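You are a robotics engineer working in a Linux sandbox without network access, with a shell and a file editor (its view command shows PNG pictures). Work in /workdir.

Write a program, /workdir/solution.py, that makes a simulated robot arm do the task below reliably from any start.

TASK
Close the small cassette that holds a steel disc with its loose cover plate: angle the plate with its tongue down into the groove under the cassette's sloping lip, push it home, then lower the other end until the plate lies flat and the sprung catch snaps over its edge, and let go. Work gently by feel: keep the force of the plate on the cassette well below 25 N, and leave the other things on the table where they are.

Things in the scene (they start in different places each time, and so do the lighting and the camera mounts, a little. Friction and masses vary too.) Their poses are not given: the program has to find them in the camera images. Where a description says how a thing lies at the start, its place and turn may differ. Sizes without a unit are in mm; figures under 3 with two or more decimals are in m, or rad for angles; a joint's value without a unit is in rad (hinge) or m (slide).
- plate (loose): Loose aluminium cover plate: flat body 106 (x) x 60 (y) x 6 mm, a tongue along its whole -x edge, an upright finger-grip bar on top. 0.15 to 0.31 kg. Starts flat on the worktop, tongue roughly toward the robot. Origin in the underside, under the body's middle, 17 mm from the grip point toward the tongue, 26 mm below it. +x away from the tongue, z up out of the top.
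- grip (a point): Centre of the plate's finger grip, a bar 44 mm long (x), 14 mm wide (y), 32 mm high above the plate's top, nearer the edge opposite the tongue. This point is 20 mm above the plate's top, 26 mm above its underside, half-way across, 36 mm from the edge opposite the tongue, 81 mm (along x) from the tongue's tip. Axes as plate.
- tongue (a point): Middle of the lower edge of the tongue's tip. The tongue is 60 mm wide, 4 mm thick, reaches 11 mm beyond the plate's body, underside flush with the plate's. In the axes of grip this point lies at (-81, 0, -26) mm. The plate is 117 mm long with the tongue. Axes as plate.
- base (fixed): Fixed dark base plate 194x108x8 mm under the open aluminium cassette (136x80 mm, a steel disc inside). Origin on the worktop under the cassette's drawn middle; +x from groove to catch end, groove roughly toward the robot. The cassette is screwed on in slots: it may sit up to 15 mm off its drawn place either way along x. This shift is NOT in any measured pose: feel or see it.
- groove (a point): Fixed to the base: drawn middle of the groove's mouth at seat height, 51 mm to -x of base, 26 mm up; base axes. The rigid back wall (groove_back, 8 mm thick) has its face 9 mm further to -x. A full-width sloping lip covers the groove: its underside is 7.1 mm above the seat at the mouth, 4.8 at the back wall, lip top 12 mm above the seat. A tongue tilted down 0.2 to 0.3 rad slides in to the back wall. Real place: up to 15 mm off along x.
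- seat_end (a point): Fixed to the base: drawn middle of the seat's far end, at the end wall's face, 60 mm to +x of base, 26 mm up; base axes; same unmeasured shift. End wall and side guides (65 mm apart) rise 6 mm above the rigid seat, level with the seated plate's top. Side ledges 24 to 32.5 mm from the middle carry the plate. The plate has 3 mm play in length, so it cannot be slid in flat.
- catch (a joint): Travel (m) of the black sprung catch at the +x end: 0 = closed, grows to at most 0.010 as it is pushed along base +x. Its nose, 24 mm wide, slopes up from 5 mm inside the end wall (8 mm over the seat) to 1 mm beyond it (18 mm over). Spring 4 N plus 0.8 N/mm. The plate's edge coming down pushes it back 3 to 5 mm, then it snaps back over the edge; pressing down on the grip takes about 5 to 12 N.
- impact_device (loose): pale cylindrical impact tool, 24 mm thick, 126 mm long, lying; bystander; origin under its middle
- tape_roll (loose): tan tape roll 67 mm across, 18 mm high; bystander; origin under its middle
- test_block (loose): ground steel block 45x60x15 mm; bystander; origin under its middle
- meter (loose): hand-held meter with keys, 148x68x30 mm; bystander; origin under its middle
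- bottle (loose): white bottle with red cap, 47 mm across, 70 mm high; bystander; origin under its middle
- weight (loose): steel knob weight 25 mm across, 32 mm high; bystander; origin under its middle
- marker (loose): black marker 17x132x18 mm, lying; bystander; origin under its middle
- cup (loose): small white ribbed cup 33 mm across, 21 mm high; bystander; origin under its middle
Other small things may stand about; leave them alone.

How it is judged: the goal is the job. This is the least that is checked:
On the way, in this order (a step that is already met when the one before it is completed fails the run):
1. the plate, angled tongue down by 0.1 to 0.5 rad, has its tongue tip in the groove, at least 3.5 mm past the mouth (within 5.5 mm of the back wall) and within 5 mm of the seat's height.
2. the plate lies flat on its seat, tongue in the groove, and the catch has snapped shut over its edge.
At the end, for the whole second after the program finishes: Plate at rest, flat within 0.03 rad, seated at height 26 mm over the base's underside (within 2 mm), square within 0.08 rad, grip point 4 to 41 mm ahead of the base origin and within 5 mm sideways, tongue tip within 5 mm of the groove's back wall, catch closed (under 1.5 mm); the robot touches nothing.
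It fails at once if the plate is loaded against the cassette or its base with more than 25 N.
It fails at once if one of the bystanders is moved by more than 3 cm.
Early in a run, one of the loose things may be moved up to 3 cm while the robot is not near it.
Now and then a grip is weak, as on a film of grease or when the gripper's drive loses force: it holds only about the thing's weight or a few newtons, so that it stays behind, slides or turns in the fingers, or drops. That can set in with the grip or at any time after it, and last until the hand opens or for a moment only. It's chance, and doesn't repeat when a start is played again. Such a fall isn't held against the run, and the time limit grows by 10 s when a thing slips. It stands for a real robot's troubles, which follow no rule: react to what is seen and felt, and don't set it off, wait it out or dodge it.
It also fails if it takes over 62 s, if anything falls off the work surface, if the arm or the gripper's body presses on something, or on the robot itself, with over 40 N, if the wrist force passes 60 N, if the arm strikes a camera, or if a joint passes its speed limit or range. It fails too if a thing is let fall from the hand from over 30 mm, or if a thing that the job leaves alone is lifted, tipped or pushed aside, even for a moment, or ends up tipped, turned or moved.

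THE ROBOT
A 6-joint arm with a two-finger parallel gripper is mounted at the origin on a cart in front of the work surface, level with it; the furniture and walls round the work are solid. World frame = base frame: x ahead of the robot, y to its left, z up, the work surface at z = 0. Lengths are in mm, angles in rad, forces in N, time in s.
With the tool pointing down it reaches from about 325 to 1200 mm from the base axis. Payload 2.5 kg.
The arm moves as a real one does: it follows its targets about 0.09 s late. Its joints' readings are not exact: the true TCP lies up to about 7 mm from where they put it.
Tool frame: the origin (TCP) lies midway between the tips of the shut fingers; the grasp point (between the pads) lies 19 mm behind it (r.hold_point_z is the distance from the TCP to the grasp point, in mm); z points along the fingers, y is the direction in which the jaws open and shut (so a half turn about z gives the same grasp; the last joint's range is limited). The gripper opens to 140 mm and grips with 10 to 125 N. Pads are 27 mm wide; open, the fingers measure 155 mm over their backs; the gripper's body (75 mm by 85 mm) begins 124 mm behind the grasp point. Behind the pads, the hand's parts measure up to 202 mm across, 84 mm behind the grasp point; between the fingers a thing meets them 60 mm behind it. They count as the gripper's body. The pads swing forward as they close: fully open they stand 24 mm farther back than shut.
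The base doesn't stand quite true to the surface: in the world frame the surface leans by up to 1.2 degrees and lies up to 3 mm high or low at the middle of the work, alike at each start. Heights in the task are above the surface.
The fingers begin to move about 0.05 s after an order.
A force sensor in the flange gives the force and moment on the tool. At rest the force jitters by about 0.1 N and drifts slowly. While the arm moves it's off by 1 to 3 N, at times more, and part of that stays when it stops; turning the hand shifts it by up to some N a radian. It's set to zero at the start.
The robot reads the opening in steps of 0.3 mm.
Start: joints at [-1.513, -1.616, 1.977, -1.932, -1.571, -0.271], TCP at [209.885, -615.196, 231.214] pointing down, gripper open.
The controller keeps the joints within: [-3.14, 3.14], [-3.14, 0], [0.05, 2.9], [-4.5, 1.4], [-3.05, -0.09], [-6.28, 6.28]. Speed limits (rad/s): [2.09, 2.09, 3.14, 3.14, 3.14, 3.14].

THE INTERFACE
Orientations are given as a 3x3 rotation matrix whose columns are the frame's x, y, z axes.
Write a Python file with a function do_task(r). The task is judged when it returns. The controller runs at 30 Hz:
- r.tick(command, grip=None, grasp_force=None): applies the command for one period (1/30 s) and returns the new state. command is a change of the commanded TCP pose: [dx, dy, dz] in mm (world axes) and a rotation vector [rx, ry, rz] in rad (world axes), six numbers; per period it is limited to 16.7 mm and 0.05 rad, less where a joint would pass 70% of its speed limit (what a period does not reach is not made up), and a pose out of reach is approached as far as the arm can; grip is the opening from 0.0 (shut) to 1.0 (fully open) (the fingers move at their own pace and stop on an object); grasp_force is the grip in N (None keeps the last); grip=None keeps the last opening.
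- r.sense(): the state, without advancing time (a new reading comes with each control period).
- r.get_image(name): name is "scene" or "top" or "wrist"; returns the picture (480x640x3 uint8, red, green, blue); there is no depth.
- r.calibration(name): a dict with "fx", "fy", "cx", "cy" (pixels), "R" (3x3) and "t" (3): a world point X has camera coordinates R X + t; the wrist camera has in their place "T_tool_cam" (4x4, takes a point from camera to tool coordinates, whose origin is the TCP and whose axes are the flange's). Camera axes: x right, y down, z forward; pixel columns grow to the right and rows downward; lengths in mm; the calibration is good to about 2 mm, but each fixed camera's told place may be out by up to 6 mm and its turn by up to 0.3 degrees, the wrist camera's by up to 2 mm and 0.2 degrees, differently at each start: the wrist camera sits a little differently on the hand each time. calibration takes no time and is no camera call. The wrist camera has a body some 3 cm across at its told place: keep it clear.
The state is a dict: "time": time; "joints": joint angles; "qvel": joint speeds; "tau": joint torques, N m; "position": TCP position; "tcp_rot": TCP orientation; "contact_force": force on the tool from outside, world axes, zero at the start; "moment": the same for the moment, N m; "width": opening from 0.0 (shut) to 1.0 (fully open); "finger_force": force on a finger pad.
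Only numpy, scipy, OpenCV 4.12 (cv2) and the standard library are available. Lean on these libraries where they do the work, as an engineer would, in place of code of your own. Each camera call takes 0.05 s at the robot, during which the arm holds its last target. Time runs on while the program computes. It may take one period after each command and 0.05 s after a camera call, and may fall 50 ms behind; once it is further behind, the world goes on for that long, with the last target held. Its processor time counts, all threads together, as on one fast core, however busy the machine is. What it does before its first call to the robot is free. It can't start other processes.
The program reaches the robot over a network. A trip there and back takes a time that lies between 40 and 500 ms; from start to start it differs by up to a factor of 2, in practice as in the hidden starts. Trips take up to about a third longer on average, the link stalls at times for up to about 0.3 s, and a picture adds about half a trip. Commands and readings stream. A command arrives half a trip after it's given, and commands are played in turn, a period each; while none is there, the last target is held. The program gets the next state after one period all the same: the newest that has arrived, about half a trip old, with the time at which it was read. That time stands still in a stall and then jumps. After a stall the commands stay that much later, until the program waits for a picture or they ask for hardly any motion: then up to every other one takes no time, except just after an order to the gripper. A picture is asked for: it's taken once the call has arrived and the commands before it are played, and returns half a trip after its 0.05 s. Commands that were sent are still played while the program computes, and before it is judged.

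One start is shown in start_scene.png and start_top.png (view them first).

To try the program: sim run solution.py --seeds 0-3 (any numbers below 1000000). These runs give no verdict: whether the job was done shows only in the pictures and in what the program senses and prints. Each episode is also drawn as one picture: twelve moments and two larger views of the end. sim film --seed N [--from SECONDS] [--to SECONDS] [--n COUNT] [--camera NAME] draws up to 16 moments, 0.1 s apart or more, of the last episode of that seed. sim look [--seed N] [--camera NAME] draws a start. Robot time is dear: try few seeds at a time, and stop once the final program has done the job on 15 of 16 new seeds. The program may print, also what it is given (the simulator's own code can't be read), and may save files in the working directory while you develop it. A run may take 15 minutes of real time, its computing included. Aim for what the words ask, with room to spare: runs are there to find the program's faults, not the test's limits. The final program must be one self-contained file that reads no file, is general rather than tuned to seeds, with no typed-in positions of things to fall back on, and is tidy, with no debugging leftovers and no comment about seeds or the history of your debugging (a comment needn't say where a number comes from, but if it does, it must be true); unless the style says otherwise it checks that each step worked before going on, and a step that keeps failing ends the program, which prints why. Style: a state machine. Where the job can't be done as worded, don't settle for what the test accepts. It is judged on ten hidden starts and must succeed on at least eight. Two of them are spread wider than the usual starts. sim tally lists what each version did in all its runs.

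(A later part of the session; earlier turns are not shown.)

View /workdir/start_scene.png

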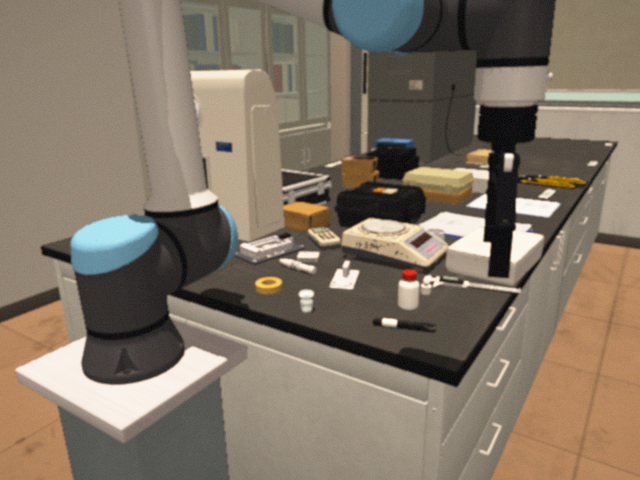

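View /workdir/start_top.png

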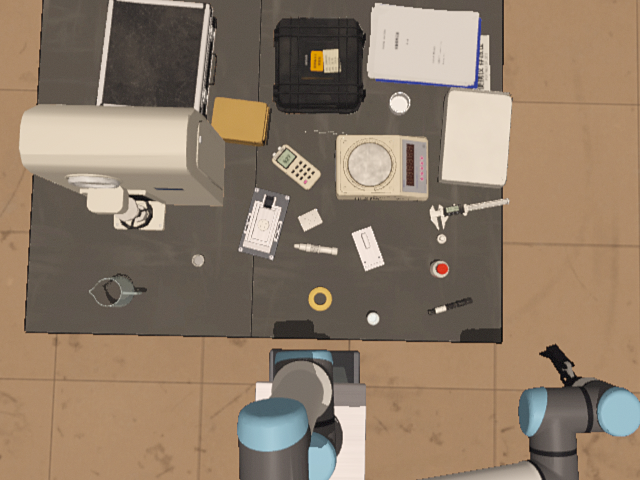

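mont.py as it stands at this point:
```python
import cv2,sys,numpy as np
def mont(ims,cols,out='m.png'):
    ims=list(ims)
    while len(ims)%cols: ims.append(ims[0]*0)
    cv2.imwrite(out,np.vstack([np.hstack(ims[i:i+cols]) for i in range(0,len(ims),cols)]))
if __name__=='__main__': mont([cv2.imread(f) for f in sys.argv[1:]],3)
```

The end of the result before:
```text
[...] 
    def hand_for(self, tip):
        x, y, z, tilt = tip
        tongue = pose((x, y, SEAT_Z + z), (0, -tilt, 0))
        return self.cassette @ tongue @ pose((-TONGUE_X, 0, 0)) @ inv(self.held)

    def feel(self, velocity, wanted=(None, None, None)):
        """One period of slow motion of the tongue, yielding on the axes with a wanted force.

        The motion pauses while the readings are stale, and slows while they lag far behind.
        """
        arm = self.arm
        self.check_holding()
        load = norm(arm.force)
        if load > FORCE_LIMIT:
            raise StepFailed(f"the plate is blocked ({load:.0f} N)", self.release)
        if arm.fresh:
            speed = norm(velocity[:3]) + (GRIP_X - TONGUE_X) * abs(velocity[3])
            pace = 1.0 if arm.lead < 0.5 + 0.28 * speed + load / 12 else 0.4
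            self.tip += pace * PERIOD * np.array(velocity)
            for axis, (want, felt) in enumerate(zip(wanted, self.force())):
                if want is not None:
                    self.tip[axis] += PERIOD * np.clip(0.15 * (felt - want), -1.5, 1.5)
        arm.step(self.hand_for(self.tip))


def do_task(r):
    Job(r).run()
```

```bash
cd /workdir; sed -n '1,/^class View/p' solution.py; sim run solution.py --seeds 100-107
```

```text
"""Close the cassette with its cover plate.

The top camera gives rough places, the wrist camera gives exact poses by
fitting the parts' outlines, and the seat, the groove's back wall and the catch
are found by feel. Lengths are in mm, angles in rad, forces in N. A pose is a
4x4 matrix. The cassette's frame has the base's axes and lies on the worktop
under the cassette's real middle.
"""
from collections import Counter, namedtuple
from itertools import permutations

import cv2
import numpy as np
from numpy.linalg import inv, norm
from scipy.ndimage import map_coordinates, maximum_filter
from scipy.optimize import least_squares
from scipy.spatial.transform import Rotation

PERIOD = 1 / 30
FULL_OPENING = 140.0
INNER_RADIUS = 390.0     # moves keep this far from the arm's base axis

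# Plate, in its own frame.
TONGUE_X = -64.0
GRIP_X = 17.0
PLATE_TOP = 6.0
HOLE_X, HOLE_Y, HOLE_RADIUS = -40.0, 22.2, 3.0
HOLE_MIDDLE = np.array([HOLE_X, 0, PLATE_TOP])

# Cassette, in its own frame.
SEAT_Z = 26.0
BACK_WALL_X = -60.0
MOUTH_X = -51.0
NOSE_X, NOSE_Z = 55.0, 34.0

# How the job is done.
TIP_CLEARANCE = 5.0      # fingertips above the plate's top
GRASP_OPENING = 32.0
GRASP_FORCE = 40.0
CARRY_HEIGHT = 90.0      # plate's underside above the worktop
ENTRY_TILT = 0.24
ENTRY_X = MOUTH_X + 6.0  # where the tongue comes down on the seat
FORCE_LIMIT = 16.0       # at which a motion in the cassette is given up
MAX_TRIES = 3


# ---------------------------------------------------------------- geometry

def pose(position=(0, 0, 0), rotvec=(0, 0, 0)):
    T = np.eye(4)
    T[:3, :3] = Rotation.from_rotvec(rotvec).as_matrix()
    T[:3, 3] = position
    return T


def apply(T, points):
    return np.asarray(points, float) @ T[:3, :3].T + T[:3, 3]


def rotvec_of(T):
    return Rotation.from_matrix(T[:3, :3]).as_rotvec()


def yaw_of(T):
    return np.arctan2(T[1, 0], T[0, 0])


def levelled(T, height):
    return pose((*T[:2, 3], height), (0, 0, yaw_of(T)))


def at_height(T, height):
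    return pose((0, 0, height - T[2, 3])) @ T


def about_holes(tilt, roll=0.0):
    """Turn of the plate about the middle of its holes; a positive tilt is tongue down."""
    return pose(HOLE_MIDDLE, (roll, -tilt, 0)) @ pose(-HOLE_MIDDLE)


def lean_of(T):
    return np.arccos(min(T[2, 2], 1.0))


DOWNWARD = np.array([0, 0, -1.0])
# Hand pointing down on a part, with the camera on the part's -x side.
DOWN = pose(rotvec=(0, np.pi, 0))
GRASP = pose((GRIP_X, 0, PLATE_TOP + TIP_CLEARANCE)) @ DOWN


def cassette_height(x, y):
    """Height of what a plate would rest on, at points in the cassette's frame."""
    y = np.abs(y)
    body = (np.abs(x) < 68) & (y < 40)
    return np.select(
        [(x > NOSE_X) & (x < 85) & (y < 12), body & (x < MOUTH_X), body & ((x > 60) | (y > 32.5)),
         body, (np.abs(x) < 97) & (y < 54)],
        [np.interp(x, (NOSE_X, 61), (NOSE_Z, 44)), 38, 32, SEAT_Z, 8], 0)


# ------------------------------------------------------------------ vision

# Points on a part's edges, each with its direction from bright to dark.
Outline = namedtuple("Outline", "points normals")
# A part from above: strips (x from, x to, half width, shade) in a window.
Sketch = namedtuple("Sketch", "height half_size strips")


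def edge(start, end, normal):
    count = int(norm(np.subtract(end, start)) / 2) + 1
    return Outline(np.linspace(start, end, count), np.tile(normal, (count, 1)).astype(float))


def rim(centre, radius):
    angles = np.arange(12) * np.pi / 6
    out = np.column_stack([np.cos(angles), np.sin(angles), 0 * angles])
    return Outline(centre + radius * out, -out)


def joined(*outlines):
    return Outline(*map(np.vstack, zip(*outlines)))


def sides(x0, x1, half_width, z):
    return joined(*(edge((x0, s * half_width, z), (x1, s * half_width, z), (0, s, 0))
                    for s in (-1, 1)))


HOLES = joined(*(rim((HOLE_X, s * HOLE_Y, PLATE_TOP), HOLE_RADIUS) for s in (-1, 1)))
HELD_PLATE = joined(HOLES, edge((TONGUE_X, -27, 4), (TONGUE_X, 27, 4), (-1, 0, 0)),
                    sides(-62, -55, 30, 4), sides(-51, 15, 30, PLATE_TOP))
PLATE = joined(HELD_PLATE, sides(17, 50, 30, PLATE_TOP),
               edge((53, -27, PLATE_TOP), (53, 27, PLATE_TOP), (1, 0, 0)))
CASSETTE = joined(edge((-68, -37, 38), (-68, 37, 38), (-1, 0, 0)),
                  sides(-66, -53, 40, 38), sides(-47, -30, 40, 32), sides(30, 66, 40, 32),
                  edge((68, -38, 32), (68, -22, 32), (1, 0, 0)),
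                  edge((68, 22, 32), (68, 38, 32), (1, 0, 0)))
NOSE = edge((NOSE_X, -9, NOSE_Z), (NOSE_X, 9, NOSE_Z), (1, 0, 0))

PLATE_SKETCH = Sketch(PLATE_TOP, (76, 44), [(TONGUE_X, 53, 30, 1.0)])
CASSETTE_SKETCH = Sketch(32, (95, 58), [(-97, 97, 54, 0.3), (-68, 68, 40, 1.0), (55, 85, 12, -0.3)])


class View:
seed 100: ran (33.34 s, 0.34 s of it while the program computed)
  peaks (forces smoothed over 0.04 s; joint_speed as a share of its limit): {'wrist_N': 10.18, 'joint_speed': 0.47}
  printed:
    The cassette is closed.
seed 101: ran (31.37 s, 0.42 s of it while the program computed)
  peaks (forces smoothed over 0.04 s; joint_speed as a share of its limit): {'wrist_N': 9.61, 'joint_speed': 0.48}
  printed:
    The cassette is closed.
seed 102: ran (31.7 s, 0.33 s of it while the program computed)
  peaks (forces smoothed over 0.04 s; joint_speed as a share of its limit): {'wrist_N': 7.8, 'joint_speed': 0.45}
  printed:
    The cassette is closed.
seed 103: ran (32.72 s, 0.4 s of it while the program computed)
  peaks (forces smoothed over 0.04 s; joint_speed as a share of its limit): {'wrist_N': 9.37, 'joint_speed': 0.49}
  printed:
    The cassette is closed.
seed 104: ran (32.97 s, 0.4 s of it while the program computed)
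  peaks (forces smoothed over 0.04 s; joint_speed as a share of its limit): {'wrist_N': 9.51, 'joint_speed': 0.45}
  printed:
    The cassette is closed.
seed 105: ran (32.27 s, 0.36 s of it while the program computed)
  peaks (forces smoothed over 0.04 s; joint_speed as a share of its limit): {'wrist_N': 9.66, 'joint_speed': 0.4}
  printed:
    The cassette is closed.
seed 106: ran (30.55 s, 0.34 s of it while the program computed)
  peaks (forces smoothed over 0.04 s; joint_speed as a share of its limit): {'wrist_N': 7.97, 'joint_speed': 0.48}
  printed:
    The cassette is closed.
seed 107: ran (32.19 s, 0.36 s of it while the program computed)
  peaks (forces smoothed over 0.04 s; joint_speed as a share of its limit): {'wrist_N': 9.03, 'joint_speed': 0.41}
  printed:
    The cassette is closed.
seed 100 drawn, picture: /workdir/pics/film_31_100.png
seed 101 drawn, picture: /workdir/pics/film_31_101.png
seed 102 drawn, picture: /workdir/pics/film_31_102.png
seed 103 drawn, picture: /workdir/pics/film_31_103.png
seed 104 drawn, picture: /workdir/pics/film_31_104.png
seed 105 drawn, picture: /workdir/pics/film_31_105.png
seed 106 drawn, picture: /workdir/pics/film_31_106.png
seed 107 drawn, picture: /workdir/pics/film_31_107.png
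8 run
```

```bash
cd /workdir; sim run solution.py --seeds 108-115; python3 -c "
import cv2,glob
from mont import mont
f=lambda s:cv2.imread(glob.glob(f'pics/film_*_{s}.png')[0])
mont([cv2.resize(f(s)[675:1005,150:430],None,fx=1.3,fy=1.3) for s in range(100,116)],4)"; sim film --seed 108 --from 17 --to 31 --n 12 --camera wrist
```

View /workdir/m.png

```text
seed 108: ran (47.63 s, 0.54 s of it while the program computed)
  peaks (forces smoothed over 0.04 s; joint_speed as a share of its limit): {'wrist_N': 9.81, 'joint_speed': 0.45}
  printed:
    carry: the plate has moved in the fingers
    The cassette is closed.
seed 109: ran (32.12 s, 0.42 s of it while the program computed)
  peaks (forces smoothed over 0.04 s; joint_speed as a share of its limit): {'wrist_N': 10.13, 'joint_speed': 0.49}
  printed:
    The cassette is closed.
seed 110: ran (30.75 s, 0.42 s of it while the program computed)
  peaks (forces smoothed over 0.04 s; joint_speed as a share of its limit): {'wrist_N': 9.44, 'joint_speed': 0.46}
  printed:
    The cassette is closed.
seed 111: ran (31.22 s, 0.41 s of it while the program computed)
  peaks (forces smoothed over 0.04 s; joint_speed as a share of its limit): {'wrist_N': 9.45, 'joint_speed': 0.39}
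  printed:
    The cassette is closed.
seed 112: ran (32.96 s, 0.42 s of it while the program computed)
  peaks (forces smoothed over 0.04 s; joint_speed as a share of its limit): {'wrist_N': 9.8, 'joint_speed': 0.46}
  printed:
    The cassette is closed.
seed 113: ran (32.47 s, 0.42 s of it while the program computed)
  peaks (forces smoothed over 0.04 s; joint_speed as a share of its limit): {'wrist_N': 10.36, 'joint_speed': 0.4}
  printed:
    The cassette is closed.
seed 114: ran (30.98 s, 0.34 s of it while the program computed)
  peaks (forces smoothed over 0.04 s; joint_speed as a share of its limit): {'wrist_N': 8.27, 'joint_speed': 0.45}
  printed:
    The cassette is closed.
seed 115: ran (33.17 s, 0.41 s of it while the program computed)
  peaks (forces smoothed over 0.04 s; joint_speed as a share of its limit): {'wrist_N': 11.14, 'joint_speed': 0.49}
  printed:
    The cassette is closed.
seed 108 drawn, picture: /workdir/pics/film_39_108.png
seed 109 drawn, picture: /workdir/pics/film_39_109.png
seed 110 drawn, picture: /workdir/pics/film_39_110.png
seed 111 drawn, picture: /workdir/pics/film_39_111.png
seed 112 drawn, picture: /workdir/pics/film_39_112.png
seed 113 drawn, picture: /workdir/pics/film_39_113.png
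seed 114 drawn, picture: /workdir/pics/film_39_114.png
seed 115 drawn, picture: /workdir/pics/film_39_115.png
8 run
picture: /workdir/pics/part_0_108.png
```

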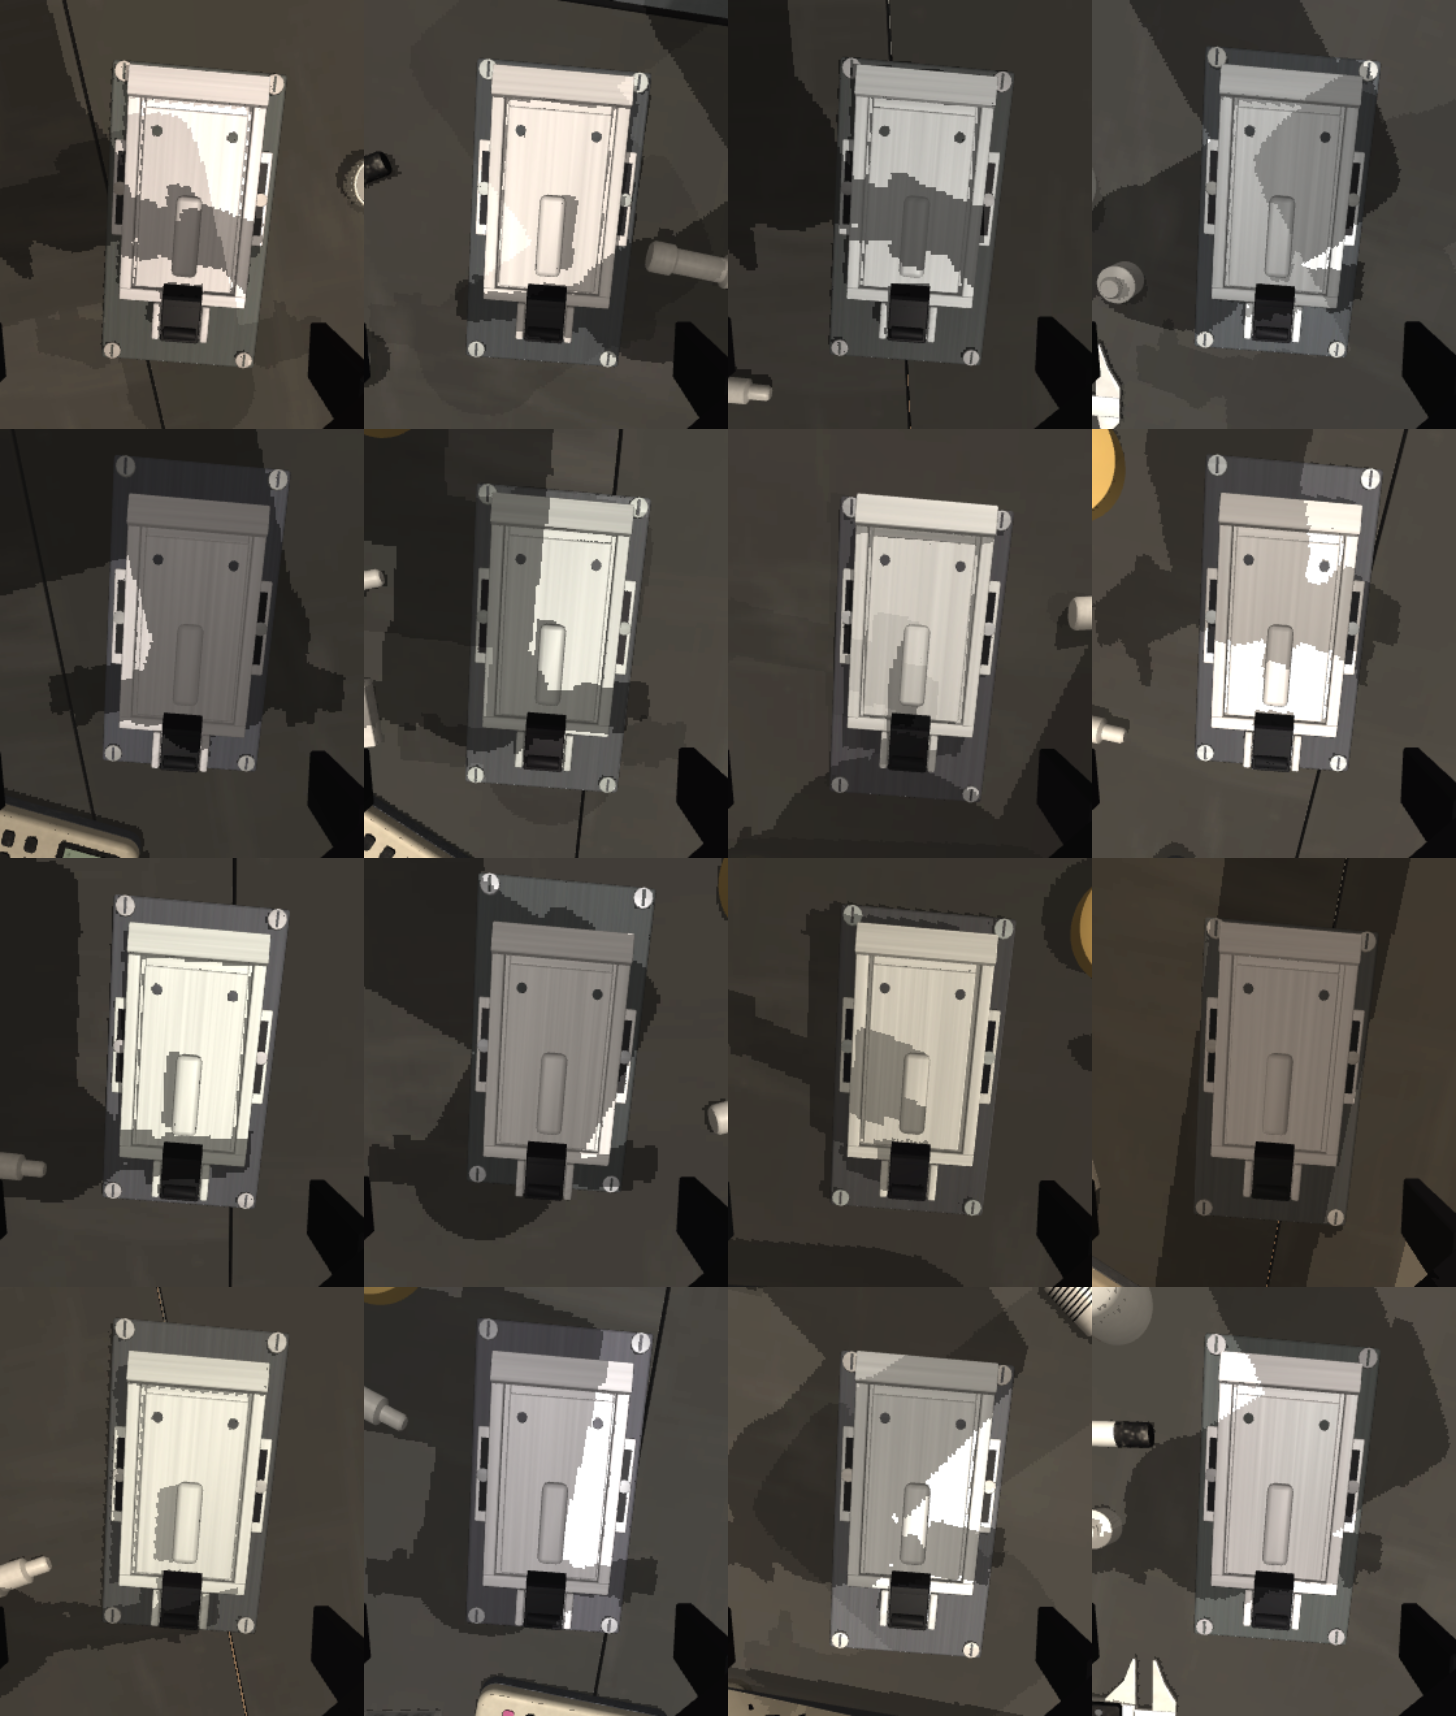

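```bash
cd /workdir; sim film --seed 108 --from 12 --to 26 --n 12 --camera wrist; for s in $(seq 200 229); do sim look --seed $s --camera top; done > looks.txt; cat > t6.py <<'E'
import pickle
from solution import *
_,cal=pickle.load(open('d/top0.pkl','rb')); C=pose(cal['t']); C[:3,:3]=cal['R']
R=[]
for l in open('looks.txt'):
    v=View(cv2.imread(l.split()[1])[:,:,::-1].copy(),cal,inv(C)); area=(530,0),(210,560)
    a,P=v.search(PLATE_SKETCH,*area,np.linspace(-1.5,1.5,21),4); b,Q=v.search(CASSETTE_SKETCH,*area,np.linspace(-1.05,1.05,15),4)
    R.append([a,*P[:2,3],yaw_of(P),b,*Q[:2,3],yaw_of(Q),norm(P[:2,3]-Q[:2,3])])
np.set_printoptions(precision=2,suppress=True,linewidth=200); print(np.min(R,0)); print(np.max(R,0))
E
python3 t6.py; sim tally; ls -t pics/part*
```

```text
picture: /workdir/pics/part_1_108.png
[   0.92  448.   -240.     -0.75    0.86  448.   -232.     -0.3   201.79]
[  0.98 652.   308.     0.75   0.92 608.   328.     0.3  548.47]
versions 1-6: 12 runs
version 7, dev.py: 1 runs, on seeds 6; peak wrist force 12 N, highest fall 44 mm, largest shift of a thing to be left alone 0 mm
version 8, dev.py: 1 runs, on seeds 7; peak wrist force 16 N, highest fall 3 mm, largest shift of a thing to be left alone 0 mm
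version 9, dev.py: 1 runs, on seeds 8; peak wrist force 18 N, highest fall 0 mm, largest shift of a thing to be left alone 0 mm
version 10, dev.py: 1 runs, on seeds 9; peak wrist force 8 N, highest fall 2 mm, largest shift of a thing to be left alone 0 mm
version 11, dev.py: 1 runs, on seeds 6; peak wrist force 10 N, highest fall 41 mm, largest shift of a thing to be left alone 0 mm
version 12, dev.py: 1 runs, on seeds 10; peak wrist force 10 N, highest fall 0 mm, largest shift of a thing to be left alone 0 mm
version 13, dev.py: 1 runs, on seeds 11; peak wrist force 11 N, highest fall 0 mm, largest shift of a thing to be left alone 0 mm
version 14, dev.py: 1 runs, on seeds 6; peak wrist force 10 N, highest fall 55 mm, largest shift of a thing to be left alone 0 mm
version 15, dev.py: 1 runs, on seeds 8; peak wrist force 15 N, highest fall 0 mm, largest shift of a thing to be left alone 0 mm
version 16, dev.py: 1 runs, on seeds 12; peak wrist force 8 N, highest fall 37 mm, largest shift of a thing to be left alone 6 mm
version 17, dev.py: 1 runs, on seeds 6; peak wrist force 8 N, highest fall 64 mm, largest shift of a thing to be left alone 0 mm
version 18, solution.py as it stands: 16 runs, on seeds 100-115; peak wrist force 11 N, highest fall 0 mm, largest shift of a thing to be left alone 0 mm
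pics/part_1_108.png
pics/part_0_108.png
```

View /workdir/pics/part_1_108.png

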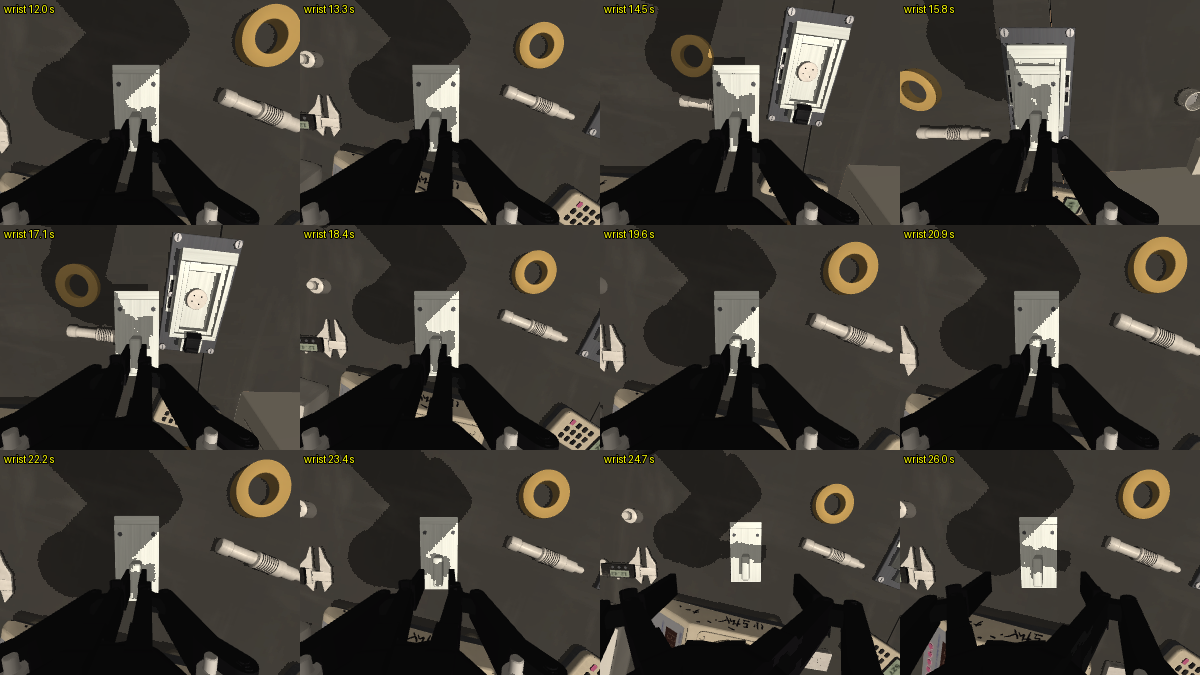

